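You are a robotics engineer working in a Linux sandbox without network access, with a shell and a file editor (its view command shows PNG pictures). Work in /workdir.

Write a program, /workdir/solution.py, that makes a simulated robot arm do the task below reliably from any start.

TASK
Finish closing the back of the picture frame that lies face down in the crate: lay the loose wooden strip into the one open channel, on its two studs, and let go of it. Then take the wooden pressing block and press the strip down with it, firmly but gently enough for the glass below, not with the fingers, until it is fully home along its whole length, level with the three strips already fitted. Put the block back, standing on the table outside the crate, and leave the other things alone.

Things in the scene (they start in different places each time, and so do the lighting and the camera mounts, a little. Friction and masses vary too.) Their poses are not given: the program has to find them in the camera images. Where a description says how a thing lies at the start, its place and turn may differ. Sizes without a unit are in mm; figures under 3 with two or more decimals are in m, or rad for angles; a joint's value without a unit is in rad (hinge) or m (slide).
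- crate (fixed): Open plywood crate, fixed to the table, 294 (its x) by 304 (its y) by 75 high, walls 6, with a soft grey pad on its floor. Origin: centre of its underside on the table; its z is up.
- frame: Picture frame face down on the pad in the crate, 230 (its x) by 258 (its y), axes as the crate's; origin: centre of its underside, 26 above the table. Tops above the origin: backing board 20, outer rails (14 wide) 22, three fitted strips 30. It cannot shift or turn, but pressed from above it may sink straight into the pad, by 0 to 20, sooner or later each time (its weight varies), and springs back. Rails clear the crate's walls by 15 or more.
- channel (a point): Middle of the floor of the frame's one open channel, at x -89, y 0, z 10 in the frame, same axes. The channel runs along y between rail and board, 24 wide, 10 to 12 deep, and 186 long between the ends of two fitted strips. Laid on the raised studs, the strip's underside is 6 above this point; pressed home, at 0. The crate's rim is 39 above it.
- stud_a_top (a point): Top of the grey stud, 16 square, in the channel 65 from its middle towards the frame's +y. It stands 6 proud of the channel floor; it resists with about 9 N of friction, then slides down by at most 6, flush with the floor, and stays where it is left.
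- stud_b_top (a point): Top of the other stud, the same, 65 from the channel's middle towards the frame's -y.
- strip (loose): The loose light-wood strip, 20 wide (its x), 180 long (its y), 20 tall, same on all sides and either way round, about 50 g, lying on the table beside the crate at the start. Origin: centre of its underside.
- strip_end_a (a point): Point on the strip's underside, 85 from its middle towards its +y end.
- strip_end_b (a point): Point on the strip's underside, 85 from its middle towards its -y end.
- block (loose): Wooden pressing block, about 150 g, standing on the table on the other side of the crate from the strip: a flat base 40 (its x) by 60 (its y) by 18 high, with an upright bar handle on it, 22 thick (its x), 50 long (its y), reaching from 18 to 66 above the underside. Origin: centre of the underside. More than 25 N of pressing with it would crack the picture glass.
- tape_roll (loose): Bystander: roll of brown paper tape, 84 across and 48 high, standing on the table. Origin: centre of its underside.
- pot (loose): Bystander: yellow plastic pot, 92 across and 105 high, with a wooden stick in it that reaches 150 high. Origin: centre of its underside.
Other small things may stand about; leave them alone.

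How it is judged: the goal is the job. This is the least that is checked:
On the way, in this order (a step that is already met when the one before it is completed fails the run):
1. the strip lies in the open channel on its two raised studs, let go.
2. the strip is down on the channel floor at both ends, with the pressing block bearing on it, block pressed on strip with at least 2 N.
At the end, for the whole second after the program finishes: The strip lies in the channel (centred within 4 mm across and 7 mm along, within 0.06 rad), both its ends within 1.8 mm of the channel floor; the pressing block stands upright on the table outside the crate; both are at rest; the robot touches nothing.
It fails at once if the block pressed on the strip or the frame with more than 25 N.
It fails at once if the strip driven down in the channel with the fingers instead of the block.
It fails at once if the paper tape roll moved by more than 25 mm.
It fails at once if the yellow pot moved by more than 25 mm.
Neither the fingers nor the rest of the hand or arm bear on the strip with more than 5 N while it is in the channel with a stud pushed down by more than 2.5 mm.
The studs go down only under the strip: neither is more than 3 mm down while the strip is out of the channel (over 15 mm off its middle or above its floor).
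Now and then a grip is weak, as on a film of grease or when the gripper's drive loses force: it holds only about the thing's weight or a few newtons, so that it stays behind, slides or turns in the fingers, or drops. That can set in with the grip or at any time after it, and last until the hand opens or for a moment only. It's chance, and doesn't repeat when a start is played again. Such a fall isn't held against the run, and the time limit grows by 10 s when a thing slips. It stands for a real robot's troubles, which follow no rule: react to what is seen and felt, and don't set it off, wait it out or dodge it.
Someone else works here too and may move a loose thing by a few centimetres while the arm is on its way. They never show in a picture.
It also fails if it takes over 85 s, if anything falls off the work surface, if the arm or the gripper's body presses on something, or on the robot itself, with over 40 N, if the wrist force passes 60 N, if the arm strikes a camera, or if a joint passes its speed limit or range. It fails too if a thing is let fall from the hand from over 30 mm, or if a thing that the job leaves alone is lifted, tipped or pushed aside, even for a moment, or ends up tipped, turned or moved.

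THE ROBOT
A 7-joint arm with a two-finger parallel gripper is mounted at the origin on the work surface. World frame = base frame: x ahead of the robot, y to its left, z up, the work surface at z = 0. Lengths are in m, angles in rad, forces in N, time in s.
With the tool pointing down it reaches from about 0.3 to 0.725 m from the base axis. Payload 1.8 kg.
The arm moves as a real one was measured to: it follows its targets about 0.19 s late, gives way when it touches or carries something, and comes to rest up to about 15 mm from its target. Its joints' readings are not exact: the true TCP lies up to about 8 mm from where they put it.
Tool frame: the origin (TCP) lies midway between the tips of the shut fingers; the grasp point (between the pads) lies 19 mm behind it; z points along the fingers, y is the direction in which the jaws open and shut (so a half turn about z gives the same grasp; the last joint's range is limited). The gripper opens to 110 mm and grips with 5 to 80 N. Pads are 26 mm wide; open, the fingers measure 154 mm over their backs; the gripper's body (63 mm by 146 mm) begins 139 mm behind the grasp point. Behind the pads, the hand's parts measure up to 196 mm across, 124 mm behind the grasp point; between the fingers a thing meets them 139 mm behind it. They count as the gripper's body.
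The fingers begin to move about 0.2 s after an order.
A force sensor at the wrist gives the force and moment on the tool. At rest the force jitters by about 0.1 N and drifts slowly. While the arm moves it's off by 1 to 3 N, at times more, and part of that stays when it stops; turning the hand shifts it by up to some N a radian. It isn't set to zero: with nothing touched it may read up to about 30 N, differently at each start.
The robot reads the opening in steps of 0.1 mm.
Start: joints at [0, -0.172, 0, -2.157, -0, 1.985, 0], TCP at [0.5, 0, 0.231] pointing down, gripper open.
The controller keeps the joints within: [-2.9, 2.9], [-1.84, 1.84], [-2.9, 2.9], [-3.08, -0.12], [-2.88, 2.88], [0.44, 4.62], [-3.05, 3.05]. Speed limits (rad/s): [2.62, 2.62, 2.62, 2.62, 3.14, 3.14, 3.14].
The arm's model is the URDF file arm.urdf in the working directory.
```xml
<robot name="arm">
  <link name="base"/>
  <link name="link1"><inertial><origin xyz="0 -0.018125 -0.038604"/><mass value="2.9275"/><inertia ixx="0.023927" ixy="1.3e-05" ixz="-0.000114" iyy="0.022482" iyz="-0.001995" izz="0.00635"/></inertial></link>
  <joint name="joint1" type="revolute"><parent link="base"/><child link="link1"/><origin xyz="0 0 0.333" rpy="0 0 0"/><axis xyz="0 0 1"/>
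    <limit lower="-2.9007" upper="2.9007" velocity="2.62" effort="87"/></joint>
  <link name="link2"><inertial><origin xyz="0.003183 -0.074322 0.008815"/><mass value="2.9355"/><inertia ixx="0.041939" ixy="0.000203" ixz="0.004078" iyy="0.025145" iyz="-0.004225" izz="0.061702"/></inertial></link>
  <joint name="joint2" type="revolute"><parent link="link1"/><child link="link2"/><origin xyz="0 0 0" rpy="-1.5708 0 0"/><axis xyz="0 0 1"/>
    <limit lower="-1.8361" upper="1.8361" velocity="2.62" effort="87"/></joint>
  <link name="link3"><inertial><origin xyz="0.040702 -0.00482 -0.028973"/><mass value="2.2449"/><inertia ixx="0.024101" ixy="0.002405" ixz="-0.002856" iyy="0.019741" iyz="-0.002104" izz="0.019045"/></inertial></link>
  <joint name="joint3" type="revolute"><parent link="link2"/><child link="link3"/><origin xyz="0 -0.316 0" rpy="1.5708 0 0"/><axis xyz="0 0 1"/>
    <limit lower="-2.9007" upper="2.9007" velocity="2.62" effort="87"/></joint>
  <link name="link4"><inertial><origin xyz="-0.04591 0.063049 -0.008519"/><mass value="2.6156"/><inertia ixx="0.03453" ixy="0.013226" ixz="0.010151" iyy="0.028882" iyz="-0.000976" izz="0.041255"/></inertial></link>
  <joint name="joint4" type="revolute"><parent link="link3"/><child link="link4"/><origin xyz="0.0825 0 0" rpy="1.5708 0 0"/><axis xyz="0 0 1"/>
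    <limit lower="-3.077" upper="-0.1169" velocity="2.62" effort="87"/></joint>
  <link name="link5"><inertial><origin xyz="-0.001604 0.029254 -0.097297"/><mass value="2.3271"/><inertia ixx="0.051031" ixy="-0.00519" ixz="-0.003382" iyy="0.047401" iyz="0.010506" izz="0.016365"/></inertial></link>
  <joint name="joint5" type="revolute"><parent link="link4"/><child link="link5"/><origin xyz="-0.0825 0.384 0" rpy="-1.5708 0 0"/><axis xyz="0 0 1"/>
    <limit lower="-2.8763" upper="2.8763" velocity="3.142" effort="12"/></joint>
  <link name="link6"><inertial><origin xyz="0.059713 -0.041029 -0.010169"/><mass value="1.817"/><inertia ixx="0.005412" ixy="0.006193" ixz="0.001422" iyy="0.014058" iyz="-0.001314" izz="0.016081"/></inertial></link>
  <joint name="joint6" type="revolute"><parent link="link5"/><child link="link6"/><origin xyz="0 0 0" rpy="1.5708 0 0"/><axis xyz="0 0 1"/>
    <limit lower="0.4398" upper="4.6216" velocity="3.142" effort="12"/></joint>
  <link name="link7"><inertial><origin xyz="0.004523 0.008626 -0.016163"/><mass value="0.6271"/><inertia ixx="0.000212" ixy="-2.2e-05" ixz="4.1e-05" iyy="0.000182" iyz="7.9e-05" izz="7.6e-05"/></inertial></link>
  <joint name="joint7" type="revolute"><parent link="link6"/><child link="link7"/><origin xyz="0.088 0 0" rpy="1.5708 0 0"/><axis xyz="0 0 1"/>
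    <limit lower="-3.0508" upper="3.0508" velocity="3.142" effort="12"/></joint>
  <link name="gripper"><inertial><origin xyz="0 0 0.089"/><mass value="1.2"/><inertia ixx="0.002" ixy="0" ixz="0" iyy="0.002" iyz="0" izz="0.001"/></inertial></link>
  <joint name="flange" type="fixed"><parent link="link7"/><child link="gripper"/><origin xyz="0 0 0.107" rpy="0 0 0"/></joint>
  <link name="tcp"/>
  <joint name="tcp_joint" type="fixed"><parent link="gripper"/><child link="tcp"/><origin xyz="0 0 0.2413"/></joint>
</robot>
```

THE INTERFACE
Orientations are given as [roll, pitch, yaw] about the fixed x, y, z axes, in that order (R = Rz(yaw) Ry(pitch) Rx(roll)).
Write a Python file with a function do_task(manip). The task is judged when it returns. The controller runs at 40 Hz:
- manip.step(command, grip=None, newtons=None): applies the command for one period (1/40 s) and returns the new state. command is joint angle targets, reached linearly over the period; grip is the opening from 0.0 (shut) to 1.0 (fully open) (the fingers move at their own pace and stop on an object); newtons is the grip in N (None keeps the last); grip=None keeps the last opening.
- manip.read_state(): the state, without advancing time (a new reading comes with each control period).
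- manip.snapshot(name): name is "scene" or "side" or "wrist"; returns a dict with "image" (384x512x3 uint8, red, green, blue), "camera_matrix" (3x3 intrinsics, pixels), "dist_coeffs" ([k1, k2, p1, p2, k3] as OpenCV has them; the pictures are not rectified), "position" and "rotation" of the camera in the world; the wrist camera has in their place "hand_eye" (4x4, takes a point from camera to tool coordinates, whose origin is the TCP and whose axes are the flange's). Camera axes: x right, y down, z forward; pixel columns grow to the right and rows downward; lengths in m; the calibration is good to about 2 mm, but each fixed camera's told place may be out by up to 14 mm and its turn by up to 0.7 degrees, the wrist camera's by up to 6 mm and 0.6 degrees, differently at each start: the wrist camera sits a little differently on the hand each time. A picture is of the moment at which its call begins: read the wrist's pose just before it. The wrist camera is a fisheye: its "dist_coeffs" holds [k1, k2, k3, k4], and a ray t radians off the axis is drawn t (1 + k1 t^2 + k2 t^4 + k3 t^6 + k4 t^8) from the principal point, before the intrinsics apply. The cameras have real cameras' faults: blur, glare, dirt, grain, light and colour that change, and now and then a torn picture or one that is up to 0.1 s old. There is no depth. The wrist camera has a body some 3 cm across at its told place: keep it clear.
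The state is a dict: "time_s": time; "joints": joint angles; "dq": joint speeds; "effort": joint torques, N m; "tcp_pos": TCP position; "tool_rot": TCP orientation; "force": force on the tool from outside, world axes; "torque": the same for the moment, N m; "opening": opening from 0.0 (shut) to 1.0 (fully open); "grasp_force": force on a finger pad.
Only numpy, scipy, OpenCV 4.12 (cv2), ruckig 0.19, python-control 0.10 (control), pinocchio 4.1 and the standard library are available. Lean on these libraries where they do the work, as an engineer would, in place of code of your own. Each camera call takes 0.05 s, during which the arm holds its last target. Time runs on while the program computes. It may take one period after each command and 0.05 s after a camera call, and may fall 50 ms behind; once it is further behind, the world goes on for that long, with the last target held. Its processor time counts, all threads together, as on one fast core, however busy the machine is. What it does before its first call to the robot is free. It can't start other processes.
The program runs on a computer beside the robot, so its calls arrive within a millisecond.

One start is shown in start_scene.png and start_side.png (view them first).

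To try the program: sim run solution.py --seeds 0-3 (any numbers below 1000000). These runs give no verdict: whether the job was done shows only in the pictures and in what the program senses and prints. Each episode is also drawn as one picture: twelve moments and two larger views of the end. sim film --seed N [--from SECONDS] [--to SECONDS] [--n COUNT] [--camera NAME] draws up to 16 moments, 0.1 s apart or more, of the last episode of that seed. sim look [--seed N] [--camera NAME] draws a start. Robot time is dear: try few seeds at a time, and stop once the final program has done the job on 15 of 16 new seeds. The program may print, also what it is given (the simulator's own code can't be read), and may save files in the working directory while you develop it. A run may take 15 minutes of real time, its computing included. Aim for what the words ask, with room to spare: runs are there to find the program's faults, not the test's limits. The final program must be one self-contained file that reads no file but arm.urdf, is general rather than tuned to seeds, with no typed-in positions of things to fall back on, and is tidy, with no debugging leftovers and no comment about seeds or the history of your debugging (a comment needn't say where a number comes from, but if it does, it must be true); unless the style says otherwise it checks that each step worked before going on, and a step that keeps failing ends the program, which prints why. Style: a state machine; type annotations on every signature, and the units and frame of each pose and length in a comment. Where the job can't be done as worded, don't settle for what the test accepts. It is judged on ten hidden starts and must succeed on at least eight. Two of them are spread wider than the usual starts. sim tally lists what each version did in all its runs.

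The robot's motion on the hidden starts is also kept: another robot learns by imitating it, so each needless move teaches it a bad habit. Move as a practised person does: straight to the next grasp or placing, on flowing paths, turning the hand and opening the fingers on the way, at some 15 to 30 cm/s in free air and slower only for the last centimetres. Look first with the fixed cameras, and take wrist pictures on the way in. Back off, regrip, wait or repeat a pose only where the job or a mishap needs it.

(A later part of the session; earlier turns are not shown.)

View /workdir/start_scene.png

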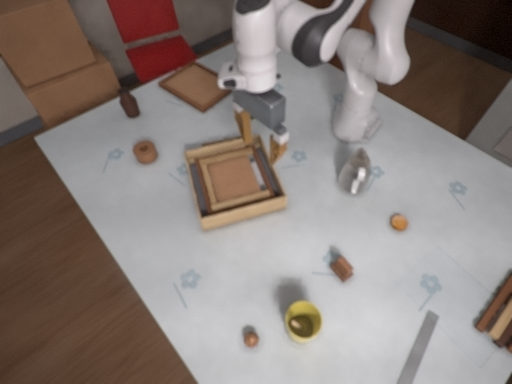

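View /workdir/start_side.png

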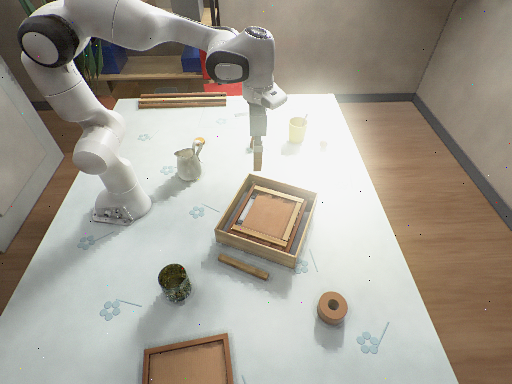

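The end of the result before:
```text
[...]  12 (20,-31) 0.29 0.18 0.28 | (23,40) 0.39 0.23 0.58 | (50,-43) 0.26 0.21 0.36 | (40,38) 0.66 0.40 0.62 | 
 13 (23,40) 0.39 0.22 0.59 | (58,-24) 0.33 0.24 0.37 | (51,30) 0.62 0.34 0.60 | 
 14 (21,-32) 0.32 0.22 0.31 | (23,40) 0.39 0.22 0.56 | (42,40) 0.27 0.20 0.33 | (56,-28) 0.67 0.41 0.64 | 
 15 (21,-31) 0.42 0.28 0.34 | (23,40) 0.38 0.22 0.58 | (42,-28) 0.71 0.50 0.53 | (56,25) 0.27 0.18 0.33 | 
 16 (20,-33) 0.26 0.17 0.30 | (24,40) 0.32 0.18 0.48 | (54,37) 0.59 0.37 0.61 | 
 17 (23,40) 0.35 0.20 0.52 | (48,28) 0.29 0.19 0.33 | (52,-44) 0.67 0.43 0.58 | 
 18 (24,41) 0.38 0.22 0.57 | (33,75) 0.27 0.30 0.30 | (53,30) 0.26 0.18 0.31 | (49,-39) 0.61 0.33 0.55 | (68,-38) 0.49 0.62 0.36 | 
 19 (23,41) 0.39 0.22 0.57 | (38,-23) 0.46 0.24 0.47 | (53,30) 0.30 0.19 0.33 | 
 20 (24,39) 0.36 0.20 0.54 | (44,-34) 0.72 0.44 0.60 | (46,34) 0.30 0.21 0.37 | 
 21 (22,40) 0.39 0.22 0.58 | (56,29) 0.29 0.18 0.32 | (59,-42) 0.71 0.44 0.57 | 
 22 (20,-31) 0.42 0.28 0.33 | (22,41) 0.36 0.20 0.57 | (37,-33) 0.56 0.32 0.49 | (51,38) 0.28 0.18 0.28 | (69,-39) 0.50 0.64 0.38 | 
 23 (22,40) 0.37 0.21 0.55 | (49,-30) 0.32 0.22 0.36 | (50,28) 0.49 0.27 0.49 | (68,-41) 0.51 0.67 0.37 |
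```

```bash
cd /workdir/dev; python3 - <<'E'
from ed import Ed
e=Ed('p1_vision.py')
e.between("def wood_patches","def locate_crate",'''def wood_patches(views: Sequence[View], height: float, covers: Sequence[Placed], fill: int, trim: int) -> list[Array]:
    """Patches (each Nx2, m, world x and y) where the cameras together see wood at `height` (m).

    Gaps up to `fill` and parts up to `trim` grid cells in radius are ignored. The clear patches
    come first, then the faint ones, which may hold them.
    """
    grid = level_grid(np.array([0.5, 0.0, height]), (0.5, 0.72), 0.005)
    wood, seen = np.sum([view.wood_map(grid, covers) for view in views], axis=0)
    patches = []
    for share in (0.62, 0.38):
        mask = (wood > share * np.maximum(seen, 1.0)).astype(np.uint8)
        mask = cv2.morphologyEx(cv2.morphologyEx(mask, cv2.MORPH_CLOSE, disc(fill)), cv2.MORPH_OPEN, disc(trim))
        for contour in cv2.findContours(mask, cv2.RETR_EXTERNAL, cv2.CHAIN_APPROX_NONE)[0]:
            patches.append(grid[contour[:, 0, 1], contour[:, 0, 0], :2].astype(np.float32))
    return patches


''')
e.between("    patches = wood_patches(views, 0.06","    wrist = views[-1]",'''    patches = [cv2.minAreaRect(patch) for patch in wood_patches(views, 0.06, [], fill=3, trim=12)]
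    patches = [patch for patch in patches if np.hypot(*patch[0]) < 0.9]
    if not patches:
        return None
    centre, _, degrees = min(patches, key=lambda patch: np.abs(patch[1] - 2 * CRATE_HALF).sum())
''')
e.between("    found = []\n","def locate_camera_mount",'''    found, tried = [], []
    for patch in wood_patches(views, shape.solids[..., 2].max() / 2, covers, fill=2, trim=1):
        centre, sides, degrees = cv2.minAreaRect(patch)
        centre = np.array(centre)
        if not (0.25 < np.hypot(*centre) < 0.76 and 0.4 * size < max(sides) < size + 0.1 and allowed(centre)):
            continue
        if any(np.linalg.norm(centre - other) < 0.025 for other in tried):
            continue
        tried.append(centre)
        if max(sides) > 3.5 * min(sides):
            yaws = np.radians(degrees + 90 * (sides[0] > sides[1]) + np.arange(-8, 9, 4))
        else:
            yaws = np.radians(np.arange(0, 180, 15))
        match = match_silhouette(views, shape, np.r_[centre, 0.0], yaws, 0.025 + abs(max(sides) - size) / 2, covers)
        if match.quality > 0.25 and not looks_round(views, match, covers):
            found.append(match)
    return max(found, key=lambda sighting: sighting.quality, default=None)


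''')
e.rep("def outline(",'''def looks_round(views: Sequence[View], match: Sighting, covers: Sequence[Placed]) -> bool:
    """Whether a round thing explains a matched silhouette clearly better."""
    return any(match_silhouette(views, rival, match.pose[:3, 3], [0.0], 0.03, covers).quality > 1.18 * match.quality
               for rival in ROUND_THINGS)


def outline(''')
e.rep("cell: float = 0.003","cell: float = 0.004")
e.save()
e=Ed('p2_arm.py')
e.rep('''        self.request.target_position, self.request.max_velocity = list(goal), list(speed)
''','''        self.request.control_interface = ruckig.ControlInterface.Position
        self.request.target_position, self.request.max_velocity = list(goal), list(speed)
        self.request.target_velocity = [0.0] * len(goal)

    def glide(self, goal: float, speed: float) -> None:
        """As `aim`, for one coordinate whose allowed `speed` (m/s) keeps changing on the way to `goal` (m)."""
        present = abs(self.request.current_velocity[0])
        self.aim([goal], [max(speed, present + 0.002)])
        if abs(self.to_go[0]) > 0.25 * max(speed, present):
            self.request.control_interface = ruckig.ControlInterface.Velocity
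            self.request.target_velocity = [np.copysign(speed, self.to_go[0])]
''')
e.rep("self.forces = deque([self.state[\"force\"]], maxlen=8)","self.forces = deque([self.force], maxlen=20)")
e.between("    def force(self","    @staticmethod",'''    @property
    def force(self) -> float:
        """Upward force (N, world, not zeroed) on the tool."""
        return self.state["force"][2]

    @property
    def climb_rate(self) -> float:
        """The TCP's upward speed (m/s, world)."""
        return self.jacobian(self.state["joints"], "tcp")[2] @ self.state["dq"]

''')
e.rep('self.forces.append(self.state["force"])','self.forces.append(self.force)')
e.save()
E
python3 t1.py | grep -v tilt | sed 's/.*C \[/C [/'
cat > p3_task.py <<'E'


# ------------------------------------------------------------------------------------- the job

CLEAR_HEIGHT = 0.112      # m, world: the lowest point of the hand or its load while it travels
LOOK_INTERVAL = 0.25      # s between wrist pictures on the way in
TOUCH_FORCE = 2.0         # N
TOUCH_SPEED = 0.013       # m/s
MIDDLE_FORCE = 21.0       # N, shared by the two studs
END_FORCE = 18.0          # N, borne mostly by one stud
END_PLACE = 0.045         # m from the channel's middle
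MAX_TRIES = 5             # of any one state

# How far a guessed pose may be out, along (m) and about (rad) the thing's own x, y and z.
ROUGH = (0.008, 0.008, 0.008, 0.008, 0.008, 0.15)
ROUGH_AT_KNOWN_HEIGHT = (0.008, 0.008, 0.0005, 0.004, 0.004, 0.15)
CLOSE = (0.003, 0.003, 0.002, 0.01, 0.01, 0.03)
GRIPPED = (0.0003, 0.004, 0.001, 0.01, 0.005, 0.003)


class State(Enum):
    """The steps of the job; each has a method of `Job` with its name."""
    SURVEY = auto()
    FIND_STRIP = auto()
    PICK_STRIP = auto()
    LAY_STRIP = auto()
    FIND_BLOCK = auto()
    PICK_BLOCK = auto()
    PRESS_MIDDLE = auto()
    PRESS_ENDS = auto()
    RETURN_BLOCK = auto()
    DONE = auto()


class Setback(Exception):
    """A step did not work; the message says why."""


@dataclass
class Thing:
    """A loose thing that the robot handles."""
    name: str
    shape: Shape
    width: float                  # m, between the jaws
    height: float                 # m
    grip_height: float            # m, of the TCP above the thing's underside
    grip_force: float             # N
    weight: float                 # N
    pose: Array | None = None     # where it lies or last lay, world
    in_hand: Array | None = None  # where it is held, tool frame

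    def grasps(self) -> list[Array]:
        """The two tool poses (world) that grip it from above, across its x."""
        return [self.pose @ make_pose([0, 0, self.grip_height], turn) @ POINT_DOWN for turn in (np.pi / 2, -np.pi / 2)]


def fm(p):  #DBG
    return f"{np.round(p[:3,3]*1e3,1)} {np.round(pin.rpy.matrixToRpy(p[:3,:3])*1e3)}"  #DBG
np.set_printoptions(suppress=True)  #DBG
class Job:
    """The state machine, and what it knows about the scene."""

    def __init__(self, manip: Any) -> None:
        self.arm = Arm(manip)
        self.strip = Thing("strip", STRIP, STRIP_SIZE, STRIP_SIZE, 0.009, 30.0, 0.5)
        self.block = Thing("block", BLOCK, HANDLE_WIDTH, BLOCK_HEIGHT, 0.026, 60.0, 1.5)
        self.held: Thing | None = None
        self.crate = np.eye(4)                  # pose in the world
        self.table_height = 0.0                 # m, world, as the joint readings have it
        self.first_views: list[View] = []
        self.block_home: Array | None = None    # where the block was first gripped, world
        self.raised_height: float | None = None  # m, world: the block's underside on the raised strip
        self.laid = self.pressed = False

    def run(self) -> None:
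        """Go from state to state until the job is done or a state keeps failing."""
        state, failures = State.SURVEY, dict.fromkeys(State, 0)
        while state is not State.DONE:
            try:
                state = getattr(self, state.name.lower())()
            except Setback as setback:
                failures[state] += 1
                print(f"{self.arm.time:.1f} s, {state.name}: {setback}")
                if failures[state] >= MAX_TRIES:
                    print(f"Giving up: {state.name} failed {MAX_TRIES} times.")
                    return
                state = self.after_setback(state)
        print("Done: the strip is home and the block is back on the table.")

    def after_setback(self, state: State) -> State:
        """Try the state again if the hand still has its load; if not, look for the thing first."""
        if state is State.SURVEY or self.held:
            return state
        return State.FIND_BLOCK if self.laid else State.FIND_STRIP

    # ---- states

    def survey(self) -> State:
        """Find the crate and the strip, and the wrist camera's true place, before moving."""
        arm = self.arm
        views = [arm.look("scene"), arm.look("side")]
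        correction = locate_camera_mount(arm.look(), arm.opening)
        if correction.quality < 0.35:
            raise Setback("the wrist camera does not show the fingers")
        arm.mount = correction.pose @ arm.mount
        views.append(arm.look())
        found = locate_crate(views)
        if found is None or min(sighting.quality for sighting in found) < 0.75:
            raise Setback("the crate with the frame is not to be seen")
        self.crate, self.first_views = found[0].pose, views
        self.table_height = self.crate[2, 3]
        print("mount", fm(arm.mount), "crate", fm(self.crate))  #DBG
        self.find_on_table(self.strip, views, lambda place: True)
        return State.PICK_STRIP

    def find_strip(self) -> State:
        """Look for the strip again after a mishap."""
        self.find_again(self.strip)
        return State.PICK_STRIP

    def pick_strip(self) -> State:
        """Grip the strip by the upper half of its middle, so that the fingers will clear the rail."""
        self.pick(self.strip)
        return State.LAY_STRIP

    def lay_strip(self) -> State:
        """Lower the strip into the channel until it touches the studs, and let go."""
        self.set_down(lambda: self.over_channel(STUD_TRAVEL), 0.020, self.watch_channel)
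        seat = relative(self.channel, self.arm.tool @ self.strip.in_hand)
        print(f"{self.arm.time:.2f} seat", fm(seat))  #DBG
        if seat[2, 3] > STUD_TRAVEL + 0.003 and not self.in_channel(seat, 0.0012):
            raise Setback("the strip came down on the channel's edge")
        self.let_go()
        self.check_strip()
        self.laid = True
        return State.FIND_BLOCK

    def find_block(self) -> State:
        """Find the block: across the crate from where the strip lay, or wherever a mishap left it."""
        if self.block_home is None:
            self.find_on_table(self.block, self.first_views, lambda place: True)
        else:
            self.find_again(self.block)
        return State.PICK_BLOCK

    def pick_block(self) -> State:
        """Grip the block by its handle."""
        self.pick(self.block)
        if self.block_home is None:
            self.block_home = self.block.pose
        return State.RETURN_BLOCK if self.pressed else State.PRESS_MIDDLE

    def press_middle(self) -> State:
        """Press on the strip's middle, and check that it has gone down by the studs' travel."""
        before, after = self.press(0.0, MIDDLE_FORCE)
        if self.raised_height is None:
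            self.raised_height = before
        self.pressed = self.raised_height - after > STUD_TRAVEL - 0.001
        print(f"The strip is {(self.raised_height - after) * 1000:.1f} mm down.")
        return State.RETURN_BLOCK if self.pressed else State.PRESS_ENDS

    def press_ends(self) -> State:
        """Press near each stud in turn, for when the two together resist too much."""
        for along in (END_PLACE, -END_PLACE):
            self.press(along, END_FORCE)
        return State.PRESS_MIDDLE

    def return_block(self) -> State:
        """Stand the block where it was taken from, and draw the hand clear."""
        self.set_down(lambda: self.carrying_to(self.block_home), 0.012)
        self.let_go()
        self.rise(BLOCK_HEIGHT + 0.04)
        for c in ("wrist", "side", "scene"):  #DBG
            self.arm.look(c)  #DBG
        return State.DONE

    # ---- the scene

    @property
    def frame(self) -> Array:
        """The picture frame's pose in the world."""
        return self.crate @ make_pose([0, 0, FRAME_HEIGHT])

    @property
    def channel(self) -> Array:
        """Pose (world) of the middle of the channel's floor."""
        return self.frame @ CHANNEL

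    def level(self, position: Sequence[float], yaw: float) -> Array:
        """Pose (world) at a position (m) and yaw (rad), level with the crate as the joint readings have it."""
        pose = self.crate @ make_pose([0, 0, 0], yaw - yaw_of(self.crate))
        pose[:3, 3] = position
        return pose

    def crate_gap(self, points: Array) -> Array:
        """How far (m) points (m, world) are outside the crate's outline, seen from above; negative inside."""
        return (np.abs(transform(np.linalg.inv(self.crate), points)[..., :2]) - CRATE_HALF).max(axis=-1)

    @staticmethod
    def in_channel(seat: Array, play: float) -> bool:
        """Whether both ends of a strip at `seat` (channel frame) are within `play` (m) of their places."""
        return abs(seat[0, 3]) + 0.09 * abs(seat[0, 1]) < play and abs(seat[1, 3]) < play + 0.001

    def carrying_to(self, pose: Array) -> Array:
        """The tool pose (world) that brings the held thing to `pose` (world), either way round."""
        return min((pose @ make_pose([0, 0, 0], turn) @ np.linalg.inv(self.held.in_hand) for turn in (0.0, np.pi)),
                   key=self.arm.turn_cost)

    def over_channel(self, height: float, along: float = 0.0) -> Array:
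        """The tool pose (world) with the held thing at `along` and `height` (m, channel frame)."""
        return self.carrying_to(self.channel @ make_pose([0.0, along, height]))

    # ---- looking

    def find_on_table(self, thing: Thing, views: Sequence[View], allowed: Callable[[Array], bool]) -> None:
        """Search the table for a thing, at the allowed places (m, world x and y)."""
        found = locate_on_table(views, thing.shape, self.crate, allowed)
        if found is None:
            raise Setback(f"the {thing.name} is not to be seen")
        thing.pose = self.level([*found.pose[:2, 3], self.table_height], yaw_of(found.pose))

    def find_again(self, thing: Thing) -> None:
        self.arm.jaws = (0.08, thing.grip_force)
        self.rise(0.16)
        views = [self.arm.look(camera) for camera in ("scene", "side", "wrist")]
        self.find_on_table(thing, views, lambda place: np.linalg.norm(place - thing.pose[:2, 3]) < 0.15)

    def watch_channel(self, view: View) -> bool:
        """Update the crate's pose, and the held strip's, from a wrist picture; False if it is unclear."""
        covers = [view.hand, (CRATE_WALLS, self.crate)]
        if self.held is self.strip:
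            seen = fit_outline(view, STRIP_OVER_WOOD, view.tool @ self.strip.in_hand, GRIPPED, [view.hand])
            print(f"      held {seen.quality:.2f}", fm(relative(view.tool, seen.pose)))  #DBG
        else:
            covers.append((STRIP, self.strip.pose))
        if self.held:
            covers.append((self.held.shape, view.tool @ self.held.in_hand))
        seen = fit_outline(view, FRAME, self.frame, ROUGH, covers)
        print(f"{self.arm.time:.2f} frame {seen.quality:.2f} {fm(seen.pose)} z {self.arm.z*1e3:.0f}")  #DBG
        if seen.quality < 0.75:
            return False
        self.crate = seen.pose @ make_pose([0, 0, -FRAME_HEIGHT])
        return True

    def check_strip(self) -> None:
        """Make sure from a wrist picture that the strip, let go, lies in the channel."""
        for _ in range(3):
            view = self.arm.look()
            self.watch_channel(view)
            seen = fit_outline(view, STRIP_OVER_WOOD, self.strip.pose, CLOSE, [view.hand])
            print("laid", seen.quality, fm(relative(self.channel, seen.pose)))  #DBG
            if seen.quality > 0.6 and self.in_channel(relative(self.channel, seen.pose), 0.0027):
                return
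        raise Setback("the strip does not lie in the channel")

    # ---- moving

    def step(self) -> None:
        """Run one period, and stop if the load has left the fingers."""
        arm = self.arm
        arm.step()
        if self.held and arm.opening < self.held.width - 0.009:
            thing, self.held, arm.load = self.held, None, 0.0
            thing.pose = arm.tool @ thing.in_hand
            arm.brake()
            raise Setback(f"the {thing.name} slipped from the fingers")

    def rise(self, height: float, early: float = 0.002) -> None:
        """Go up to `height` (m, world) unless above it already; return `early` (m) before getting there."""
        if self.arm.height.value[0] < height:
            self.arm.height.aim([height], [CLIMB_SPEED])
        while self.arm.height.value[0] < height - early:
            self.step()

    def approach(self, target: Callable[[], Array], hover: float, speeds: tuple[float, float], overshoot: float,
                 watch: Callable[[View], bool] | None) -> bool:
        """Rise, cross and come down on the tool pose `target()` (world) in one arc; True if it ends in a touch.

        `watch` gets wrist pictures on the way in and may move the target. The hand goes lower than
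        `hover` (m) above the target only when it is in line and the last picture was clear. `speeds`
        (m/s) are the descent's greatest and last; it ends `overshoot` (m) below the target.
        """
        arm, goal = self.arm, target()
        gaps = self.crate_gap(np.linspace(arm.tool[:3, 3], goal[:3, 3], 5))
        if np.linalg.norm((goal - arm.tool)[:2, 3]) < 0.1 and arm.turn_cost(goal) < 0.3 and abs(gaps).min() > 0.035:
            clear = goal[2, 3] + hover + 0.003
            self.rise(clear)
        else:
            clear = max(CLEAR_HEIGHT + (self.held.grip_height if self.held else 0.0), goal[2, 3] + hover)
            self.rise(clear, early=0.035)
        next_look, sure, unclear = 0.0, watch is None, 0
        deadline = arm.time + 10.0
        while arm.time < deadline:
            arm.aim(goal)
            height, to_go = arm.height.value[0], arm.across.to_go
            off = np.linalg.norm(to_go[:2]) + 0.09 * abs(to_go[2])
            above = height - goal[2, 3]
            speed = min(speeds[1] + 3.0 * max(above - 0.008, 0.0), speeds[0])
            if off <= 0.03:
                in_line = off < 0.003 and (sure or above < hover - 0.003)
                arm.height.glide(goal[2, 3] + (-overshoot if in_line else hover), speed)
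            elif height > clear + 0.005:
                pace = (height - clear + 0.01) / max(arm.across.time_left - 0.4, 0.1)
                arm.height.glide(clear - 0.02, min(pace, speed))
            else:
                arm.height.glide(clear, CLIMB_SPEED)
            self.step()
            sinking = -arm.climb_rate
            if arm.force - np.median(arm.forces) > TOUCH_FORCE + 40 * abs(sinking) + 8.0 * (off > 0.003):
                arm.brake()
                return True
            if off < 0.003 and arm.z < goal[2, 3] - overshoot + 0.002:
                return False
            if watch and off < 0.1 and above > hover / 2 and arm.time >= next_look:
                next_look = arm.time + LOOK_INTERVAL
                seen = watch(arm.look())
                sure, unclear, goal = seen and off < 0.01, 0 if seen else unclear + 1, target()
                if unclear >= 6:
                    arm.brake()
                    raise Setback("the wrist camera does not show what it should")
        arm.brake()
        raise Setback("the hand did not get to its target")

    def set_down(self, target: Callable[[], Array], hover: float, watch: Callable[[View], bool] | None = None) -> None:
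        """Carry the held thing to the tool pose `target()` (world) until it touches; `hover` (m) as in `approach`."""
        if not self.approach(target, hover, (0.07 if watch else 0.15, TOUCH_SPEED), 0.02, watch):
            raise Setback(f"the {self.held.name} met nothing where it should touch down")
        if np.linalg.norm((target() - self.arm.tool)[:2, 3]) > 0.006:
            raise Setback(f"the {self.held.name} met something on the way")

    def pick(self, thing: Thing) -> None:
        """Reach for a thing, following it with the wrist camera, and grip it."""
        arm = self.arm
        heights = [thing.pose[2, 3]]
        is_strip = thing is self.strip

        def grasp() -> Array:
            return min(thing.grasps(), key=arm.turn_cost)

        def watch(view: View) -> bool:
            covers = [(CRATE, self.crate)]
            yaws = yaw_of(thing.pose) + np.arange(-5, 6) * (0.09 if is_strip else 0.28)
            rough = match_silhouette([view], thing.shape, thing.pose[:3, 3], yaws, 0.07, covers)
            seen = fit_outline(view, thing.shape, self.level(rough.pose[:3, 3], yaw_of(rough.pose)),
                               ROUGH if is_strip else ROUGH_AT_KNOWN_HEIGHT, [view.hand, *covers])
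            print(f"{arm.time:.2f} {thing.name} {rough.quality:.2f} {seen.quality:.2f} {fm(seen.pose)} z {arm.z*1e3:.0f}", looks_round([view], rough, covers))  #DBG
            if seen.quality < 0.7:
                return False
            heights.append(seen.pose[2, 3])
            thing.pose = self.level([*seen.pose[:2, 3], np.median([heights[0], *heights[-4:]])], yaw_of(seen.pose))
            return True

        arm.jaws = (thing.width + 0.026, thing.grip_force)
        if self.approach(grasp, thing.height - thing.grip_height + 0.012, (CLIMB_SPEED, 0.04), 0.0, watch):
            raise Setback(f"the fingers met something on the way to the {thing.name}")
        arm.jaws = (0.0, thing.grip_force)
        arm.wait(0.4)
        view = arm.look()
        if not -0.009 < arm.opening - thing.width < 0.002:
            raise Setback(f"the fingers did not close on the {thing.name}")
        seen = fit_outline(view, thing.shape, thing.pose, CLOSE if is_strip else ROUGH_AT_KNOWN_HEIGHT,
                           [view.hand, (CRATE, self.crate)])
        if seen.quality > 0.7:
            thing.pose = seen.pose
        thing.in_hand = relative(view.tool, thing.pose)
        print("in hand", seen.quality, fm(thing.in_hand), arm.opening, arm.state["grasp_force"])  #DBG
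        self.held, arm.load = thing, thing.weight

    def let_go(self) -> None:
        """Open the fingers just enough to free the held thing."""
        arm, thing = self.arm, self.held
        thing.pose = arm.tool @ thing.in_hand
        arm.jaws = (thing.width + 0.018, thing.grip_force)
        self.held, arm.load = None, 0.0
        arm.wait(0.3)

    def press(self, along: float, force: float) -> tuple[float, float]:
        """Press the block on the strip with `force` (N), `along` (m) from the channel's middle.

        Returns the height (m, world) of the block's underside before and after, each under a light
        load, so that the frame's sinking into the pad does not count.
        """
        arm = self.arm
        self.set_down(lambda: self.over_channel(STRIP_SIZE + STUD_TRAVEL, along), 0.010, self.watch_channel)
        zero, start = np.median(arm.forces), arm.z
        before = (arm.tool @ self.block.in_hand)[2, 3]
        drive, held_for, deadline = 6.0, 0.0, arm.time + 8.0
        while held_for < 0.3 and arm.time < deadline:
            felt, sinking = arm.force - zero, -arm.climb_rate
            drive += PERIOD * np.clip(4.0 * (force - felt - 400 * sinking), -40.0, 12.0)
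            arm.push = drive - 600 * (start - arm.z)
            self.step()
            held_for = held_for + PERIOD if felt > force - 1.0 and sinking < 0.001 else 0.0
        deadline = arm.time + 4.0
        while (arm.force - zero > 1.0) and arm.time < deadline:
            drive -= 30.0 * PERIOD
            arm.push = drive - 600 * (start - arm.z)
            self.step()
        arm.push = None
        return before, (arm.tool @ self.block.in_hand)[2, 3]


def do_task(manip: Any) -> None:
    """Close the back of the picture frame."""
    Job(manip).run()
E
python3 - <<'E'
from ed import Ed
e=Ed('p2_arm.py')
e.between("    def hold_height","    def look",'''    def brake(self) -> None:
        """Come to a smooth stop; if something is holding the hand up, rest at its present height."""
        self.across.brake()
        self.height.brake()
        if abs(self.climb_rate) < 0.03:
            self.push = 0.0
            self.step()
        self.push = None

''')
e.rep("    def advance(self)",'''    def brake(self) -> None:
        """Slow to a stop wherever that may be."""
        self.request.control_interface = ruckig.ControlInterface.Velocity
        self.request.target_velocity = [0.0] * len(self.value)

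    def advance(self)''')
e.save()
E
cat > go.sh <<'E'
cd /workdir; cat dev/p1_vision.py dev/p2_arm.py dev/p3_task.py > dev/full.py; grep -v '#DBG' dev/full.py > solution.py; cat dev/full.py dev/rec.py > dev/recorded.py
[ -z "$1" ] && exit
sim run dev/recorded.py --seeds $1 > dev/last.log; cat dev/last.log >> dev/all.log
python3 - <<'P'
import re,os
for blk in re.split(r'\n(?=seed \d+:)',open('/workdir/dev/last.log').read()):
    m=re.match(r'seed (\d+):.*?saved (\w+)',blk,re.S)
    if m: os.rename(f'/workdir/data/run_{m[2]}.pkl',f'/workdir/data/r{m[1]}.pkl')
P
cat dev/last.log
E
bash go.sh 0-2; python3 plot.py 0 1 2
```

View /workdir/pics/a.png

```text
C [560.7  63.9   4.8] -50 q0.95 F [-1.7  1.2 28.5] 0.88 S [ 609.5 -212.     0. ] 90 q0.73 B [540.  398.5   0. ] 105 q0.59 0.12 0.22 0.31
C [683.1 -83.5   5.4] 46 q1.00 F [-0.2 -0.  26.1] 1.00 S [ 517.5 -304.     0. ] 45 q0.70 B [461.7 213.7   0. ] 45 q0.71 0.11 0.34 0.35
C [614.4  57.2   3.1] -42 q1.00 F [-0.3 -0.3 25.3] 0.90 S [ 456.  -282.5    0. ] 27 q0.66 B [394. 267.   0.] 105 q0.47 0.10 0.21 0.27
C [599.7  74.4   3.8] 9 q1.00 F [-0.  -0.2 26.1] 1.00 S [ 497.3 -302.     0. ] 4 q0.72 B [502.9 285.4   0. ] 15 q0.61 0.10 0.43 0.34
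C [709.1  12.3   4.5] -43 q1.00 F [ 0.1  0.  25.4] 0.99 S [ 514.  -235.7    0. ] 124 q0.75 B [425.5 324.5   0. ] 30 q0.53 0.10 0.31 0.29
C [557.   88.2   1. ] -22 q1.00 F [-0.1 -0.1 25.6] 0.91 S [388.3 411.6   0. ] 127 q0.56 B [ 449.8 -337.8    0. ] 60 q0.71 0.10 0.36 0.24
C [592.9  92.3   3. ] -13 q1.00 F [-0.2 -0.2 26.4] 0.94 S [513.3 352.3   0. ] 115 q0.60 B [ 478.5 -270.5    0. ] -0 q0.71 0.10 0.22 0.29
C [590.8  21.6   3.9] -28 q1.00 F [-0.3  0.3 25.7] 0.90 S [ 495.3 -246.5    0. ] 67 q0.70 B [325.8 287.5   0. ] 75 q0.31 0.09 0.12 0.17
C [661.1 -79.6   6. ] 30 q1.00 F [-0.2  0.1 26.6] 0.99 S [494.2 290.4   0. ] 33 q0.58 B [ 506.5 -231.     0. ] 30 q0.65 0.10 0.23 0.22
C [597.6  43.7   3.8] 29 q1.00 F [-0.2  0.  25.7] 0.99 S [404.5 315.7   0. ] 56 q0.59 B [ 353.5 -412.     0. ] 90 q0.61 0.11 0.13 0.21
C [693.9  -7.4   5. ] -36 q1.00 F [-0.   0.  25.7] 0.99 S [ 427.4 -295.1    0. ] 133 q0.54 B [528.5 228.5   0. ] 75 q0.61 0.10 0.22 0.30
C [659.3 -78.6   7.1] -49 q1.00 F [ 0.1  0.1 25.1] 0.98 S [396.8 410.5   0. ] 126 q0.61 B [ 430.5 -351.6    0. ] 105 q0.71 0.11 0.36 0.25
C [594.2   7.6   4.6] -33 q1.00 F [-0.4 -0.1 26.2] 0.99 S [ 442.7 -417.7    0. ] 71 q0.67 B [395.1 381.7   0. ] -0 q0.67 0.09 0.32 0.29
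C [615.   29.2   5.6] -25 q1.00 F [-0.2  0.1 25.7] 0.99 S [ 544.2 -212.2    0. ] 35 q0.71 B [512.  303.7   0. ] 30 q0.62 0.10 0.22 0.27
C [644.2  25.4   3.5] 37 q1.00 F [-0.1 -0.1 26.5] 0.98 S [459.  386.9   0. ] 73 q0.60 B [ 561.5 -284.     0. ] 30 q0.67 0.10 0.37 0.38
C [685.8 -82.    5.4] -47 q1.00 F [ 0.9  0.1 25.5] 0.99 S [511.5 252.    0. ] 96 q0.58 B [ 420.3 -278.3    0. ] 60 q0.71 0.11 0.30 0.28
C [ 604.3 -117.2    7. ] -16 q0.95 F [-0.4  0.3 25.7] 0.99 S [ 512.9 -358.5    0. ] 79 q0.60 B [538.6 376.6   0. ] 75 q0.59 0.09 0.41 0.37
C [686.5 -75.3  10. ] -14 q1.00 F [ 0.2  0.1 26. ] 0.98 S [440.3 245.1   0. ] 126 q0.59 B [ 517.4 -440.5    0. ] 45 q0.66 0.11 0.31 0.28
C [626.7  55.6   5.4] -43 q1.00 F [-0.2 -0.3 25.3] 0.90 S [496.5 342.    0. ] 45 q0.57 B [ 492.5 -390.     0. ] 165 q0.61 0.10 0.33 0.26
C [623.5  12.7   5.2] -46 q1.00 F [-0.4  0.4 25.6] 0.95 S [505.  350.3   0. ] 41 q0.61 B [ 384.5 -227.     0. ] 15 q0.46 0.10 0.33 0.30
C [636.1 -89.5   6.3] 2 q1.00 F [-0.3  0.3 26. ] 0.98 S [506.8 349.2   0. ] 95 q0.62 B [ 438.8 -341.2    0. ] 60 q0.72 0.10 0.38 0.39
C [596.6  10.6   3.8] -42 q1.00 F [-0.5  0.3 26.2] 0.96 S [523.9 327.4   0. ] 52 q0.58 B [ 592.7 -420.5    0. ] 90 q0.72 0.10 0.36 0.32
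C [630.9 -52.4   5.5] 16 q1.00 F [-0.3  0.2 26.1] 1.00 S [496.1 372.1   0. ] 162 q0.52 B [ 369.  -331.5    0. ] 15 q0.56 0.10 0.34 0.27
C [696.6  32.8   7.2] -40 q1.00 F [-0.5 -0.2 25.6] 0.99 S [ 529.8 -289.     0. ] 122 q0.60 B [494.3 283.3   0. ] 30 q0.49 0.10 0.25 0.33
[-0.9  0.5  1.4  0.6  0.3 -0.4] [2.2 2.2 1.9 1.3 0.5 0.8]
seed 0: ran (23.12 s, 0.55 s of it while the program computed)
  peaks (forces smoothed over 0.04 s; joint_speed as a share of its limit): {'wrist_N': 20.16, 'joint_speed': 0.29}
  printed:
    mount [-1.3  0.8 -2.6] [ 1.  1. -1.] crate [560.   66.1   7.7] [   1.  -20. -866.]
    1.34 strip 0.76 0.62 [ 607.2 -213.2   -2.1] [ -13.   15. 1645.] z 133 False
    1.59 strip 0.76 1.00 [ 604.3 -205.8    6.4] [ -14.   15. 1579.] z 96 False
    1.84 strip 0.72 1.00 [ 603.7 -205.6    7.4] [ -14.   14. 1585.] z 92 False
    2.09 strip 0.71 1.00 [ 603.6 -205.4    6.6] [ -13.   15. 1584.] z 72 False
    2.34 strip 0.73 1.00 [ 604.6 -204.2    0.8] [ -15.   13. 1587.] z 22 False
    in hand 1.0 [-1.6  2.1  8. ] [-3141.     3. -1575.] 0.017667692307692308 29.99851182103157
          held 0.88 [-1.9  1.8  8.1] [-3140.     2. -1577.]
    4.77 frame 0.85 [560.1  69.2  35.1] [   7.  -19. -858.] z 121
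          held 0.85 [-0.9  1.8  8.2] [-3139.     2. -1577.]
    5.02 frame 0.79 [559.7  76.5  35.5] [  10.  -19. -842.] z 121
          held 0.80 [-2.7  1.8  8.2] [-3140.     2. -1576.]
    5.27 frame 0.94 [562.1  70.4  34.3] [  10.  -19. -859.] z 111
          held 0.93 [-2.3  1.8  8.3] [-3140.     2. -1576.]
    5.52 frame 0.92 [562.2  70.9  33.7] [  10.  -19. -860.] z 93
          held 1.00 [-1.5  2.   7.9] [-3140.     3. -1576.]
    5.77 frame 0.87 [562.   71.1  33.2] [  10.  -19. -859.] z 76
          held 1.00 [-1.2  2.   7.9] [-3141.     3. -1575.]
    6.02 frame 0.85 [561.6  71.7  33.5] [  10.  -18. -860.] z 66
    6.99 seat [ 0.6 -0.2  3.1] [   -1.    -0. -3141.]
    7.37 frame 0.84 [561.3  72.2  33.2] [   9.  -18. -862.] z 53
    laid 1.0 [1.3 0.3 3.8] [    0.    -2. -3140.]
    8.90 block 0.67 0.63 [549.4 407.2   7.7] [ -17.   11. 1783.] z 112 False
    9.15 block 0.73 0.85 [545.2 398.2   7.7] [ -16.   13. 1877.] z 112 False
    9.40 block 0.75 0.80 [544.6 399.2   7.7] [ -16.   13. 1849.] z 99 False
    9.65 block 0.76 0.82 [544.1 398.4   7.7] [ -16.   13. 1874.] z 84 False
    9.90 block 0.76 0.77 [544.4 398.3   7.6] [ -16.   13. 1889.] z 79 False
    in hand 0.8863636363636364 [-1.9  1.4 26.6] [-3141.    -0. -1563.] 0.019746244343891405 59.99837451809071
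    12.18 frame 0.52 [566.7  53.5  32.8] [   8.  -17. -870.] z 137
    12.43 frame 0.98 [562.7  70.6  34.9] [  11.  -20. -862.] z 138
    12.68 frame 0.95 [562.6  69.8  34.3] [  11.  -19. -860.] z 128
    12.93 frame 0.92 [562.4  70.3  34.4] [  11.  -19. -861.] z 111
    13.18 frame 0.91 [562.1  70.6  34.3] [  11.  -18. -860.] z 105
    13.43 frame 0.92 [562.2  70.7  33.7] [  13.  -19. -860.] z 100
    The strip is 6.0 mm down.
    Done: the strip is home and the block is back on the table.
    saved cda7d5
seed 1: ran (26.97 s, 0.72 s of it while the program computed)
  peaks (forces smoothed over 0.04 s; joint_speed as a share of its limit): {'wrist_N': 19.1, 'joint_speed': 0.23}
  printed:
    mount [0.8 4.3 2.2] [-1. -0.  1.] crate [683.  -83.6   5.6] [-24.   3. 809.]
    1.78 strip 0.71 0.80 [ 516.9 -300.4   -0.4] [-24.   3. 780.] z 117 False
    2.03 strip 0.77 1.00 [ 516.6 -304.4   -1.3] [-24.   4. 765.] z 97 False
    2.28 strip 0.79 1.00 [ 516.9 -299.1    1.3] [-24.   2. 769.] z 101 False
    2.53 strip 0.75 1.00 [ 516.9 -297.8    0.3] [-24.   2. 784.] z 70 False
    2.78 strip 0.76 1.00 [ 518.2 -296.7   -4.7] [-24.   2. 785.] z 18 False
    in hand 1.0 [-1.9 -0.2  9.3] [-3140.    -1. -1571.] 0.017667692307692308 30.000101141631603
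          held 1.00 [-1.8 -0.5  9.5] [-3139.    -2. -1571.]
    4.53 frame 0.78 [680.  -79.3  25.5] [-21.   6. 812.] z 122
          held 0.72 [-1.7 -0.3  9.3] [-3140.    -2. -1572.]
    4.78 frame 0.97 [680.6 -79.4  26.8] [-23.   3. 813.] z 121
          held 0.95 [-0.7 -0.4  9.5] [-3139.    -2. -1571.]
    5.03 frame 0.95 [680.7 -79.5  27.4] [-23.   4. 811.] z 114
          held 0.95 [-0.6 -0.4  9.5] [-3139.    -2. -1571.]
    5.28 frame 0.92 [680.8 -78.7  27.4] [-24.   3. 812.] z 96
          held 0.95 [-2.  -0.4  9.5] [-3139.    -2. -1571.]
    5.53 frame 0.88 [680.6 -78.1  27.8] [-22.   4. 812.] z 79
          held 1.00 [-2.  -0.3  9.3] [-3139.    -1. -1572.]
    5.78 frame 0.84 [680.5 -77.5  27.9] [-22.   4. 812.] z 65
    6.73 seat [-0.2 -0.   4.4] [0. 0. 1.]
    7.11 frame 0.84 [680.6 -76.9  27.7] [-22.   5. 813.] z 52
    laid 1.0 [-0.9 -0.5  4.1] [0. 0. 3.]
    9.12 block 0.19 0.34 [530.1 257.9   5.6] [-23.  -2. 498.] z 112 True
    9.38 block 0.54 0.79 [460.5 237.3   5.6] [-23.   5. 769.] z 112 False
    9.62 block 0.73 0.81 [462.6 226.7   5.6] [-23.   5. 775.] z 112 False
    9.88 block 0.75 0.81 [462.6 227.    5.5] [-22.   5. 803.] z 92 False
    10.12 block 0.75 0.78 [462.  227.2   5.5] [-23.   5. 784.] z 83 False
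    10.38 block 0.73 0.79 [461.  227.6   5.5] [-23.   5. 768.] z 76 False
    in hand 0.7954545454545454 [-3.1  0.2 27.1] [-3140.    -2. -1588.] 0.019746244343891405 59.92443847910181
    13.15 frame 0.95 [682.7 -79.   30.5] [-22.   9. 812.] z 139
    13.40 frame 0.96 [681.6 -79.9  29.4] [-21.   9. 812.] z 138
    13.65 frame 0.90 [681.7 -80.3  25.4] [-25.   7. 807.] z 131
    13.90 frame 0.92 [680.7 -79.5  28.1] [-24.   4. 811.] z 112
    14.15 frame 0.87 [680.8 -78.8  27.7] [-22.   3. 812.] z 102
    14.40 frame 0.90 [680.4 -78.9  28.1] [-22.   2. 812.] z 98
    The strip is 5.7 mm down.
    Done: the strip is home and the block is back on the table.
    saved 2ab844
seed 2: ran (26.82 s, 0.49 s of it while the program computed)
  peaks (forces smoothed over 0.04 s; joint_speed as a share of its limit): {'wrist_N': 19.08, 'joint_speed': 0.43}; upsets: ['strip was moved 19 mm at 1.4 s']
  printed:
    mount [ 2.7 -0.7  0.3] [ 2.  0. -1.] crate [614.4  57.1   3. ] [  -6.  -24. -738.]
    1.62 strip 0.73 0.99 [ 469.9 -308.4   -4.7] [-24.  -1. 415.] z 116 False
    1.87 strip 0.71 0.63 [ 473.6 -300.1   -8. ] [-25.  -3. 455.] z 94 False
    2.12 strip 0.72 1.00 [ 474.8 -296.2    1. ] [-24.  -3. 452.] z 107 False
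    2.37 strip 0.78 1.00 [ 474.3 -296.2    0.3] [-24.  -3. 456.] z 104 False
    2.62 strip 0.75 1.00 [ 474.8 -295.     0.4] [-23.  -0. 450.] z 56 False
    in hand 1.0 [-2.5  0.5 10.3] [-3139.    -4. -1565.] 0.017667692307692308 29.997590705752373
          held 0.64 [-3.7  0.7 10.3] [-3138.    -4. -1565.]
    5.54 frame 0.91 [614.   65.3  28.6] [  -5.  -24. -734.] z 121
          held 0.58 [ 2.1  0.6 10.3] [-3138.    -4. -1565.]
    5.79 frame 0.95 [614.5  66.1  30. ] [  -3.  -25. -737.] z 121
          held 0.56 [-3.5  0.6 10.3] [-3138.    -4. -1565.]
    6.04 frame 0.99 [615.   66.3  29.4] [  -1.  -26. -735.] z 114
          held 0.59 [-3.9  0.7 10.2] [-3138.    -4. -1565.]
    6.29 frame 0.98 [614.7  67.   29.5] [   1.  -27. -733.] z 96
          held 0.83 [-3.3  0.6 10.3] [-3138.    -4. -1566.]
    6.54 frame 0.93 [614.5  67.6  29.2] [   2.  -28. -733.] z 79
          held 0.88 [-2.6  0.7 10.3] [-3138.    -4. -1565.]
    6.79 frame 0.91 [614.3  68.1  28.9] [   4.  -29. -732.] z 65
    7.64 seat [-0.3  0.2  6. ] [1. 1. 2.]
    8.02 frame 0.89 [614.2  68.4  28.7] [   3.  -25. -733.] z 53
    laid 0.9824561403508771 [-0.3  0.   4.8] [4. 6. 7.]
    10.59 block 0.24 0.28 [410.2 270.2   2.8] [  -1.   25. 2483.] z 112 True
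    10.84 block 0.51 0.81 [396.1 274.    2.9] [ -12.   22. 2013.] z 112 True
    11.09 block 0.70 0.90 [399.5 274.8   3. ] [ -12.   22. 2008.] z 110 False
    11.34 block 0.71 0.85 [399.7 274.3   3. ] [ -13.   22. 1984.] z 86 False
    11.59 block 0.74 0.79 [399.  274.7   2.9] [ -13.   22. 1992.] z 81 False
    11.84 block 0.74 0.78 [398.8 274.3   2.9] [ -13.   22. 1988.] z 73 False
    in hand 0.8444444444444444 [-1.1  0.1 27. ] [-3139.    -1. -1563.] 0.019746244343891405 59.9831025445792
    13.94 frame 0.84 [617.4  63.1  32.1] [   3.  -23. -734.] z 139
    14.19 frame 0.94 [614.5  64.2  31.7] [  10.  -25. -735.] z 138
    14.44 frame 0.90 [614.5  63.7  30.5] [  10.  -26. -731.] z 127
    14.69 frame 0.90 [614.2  64.3  30.3] [  10.  -28. -732.] z 110
    14.94 frame 0.95 [614.   64.7  30.3] [  10.  -28. -731.] z 101
    15.19 frame 0.96 [613.9  64.9  30.1] [  11.  -28. -731.] z 97
    The strip is 6.0 mm down.
    Done: the strip is home and the block is back on the table.
    saved f85977
seed 0 drawn, picture: /workdir/pics/film_29_0.png
seed 1 drawn, picture: /workdir/pics/film_29_1.png
seed 2 drawn, picture: /workdir/pics/film_29_2.png
3 run
```

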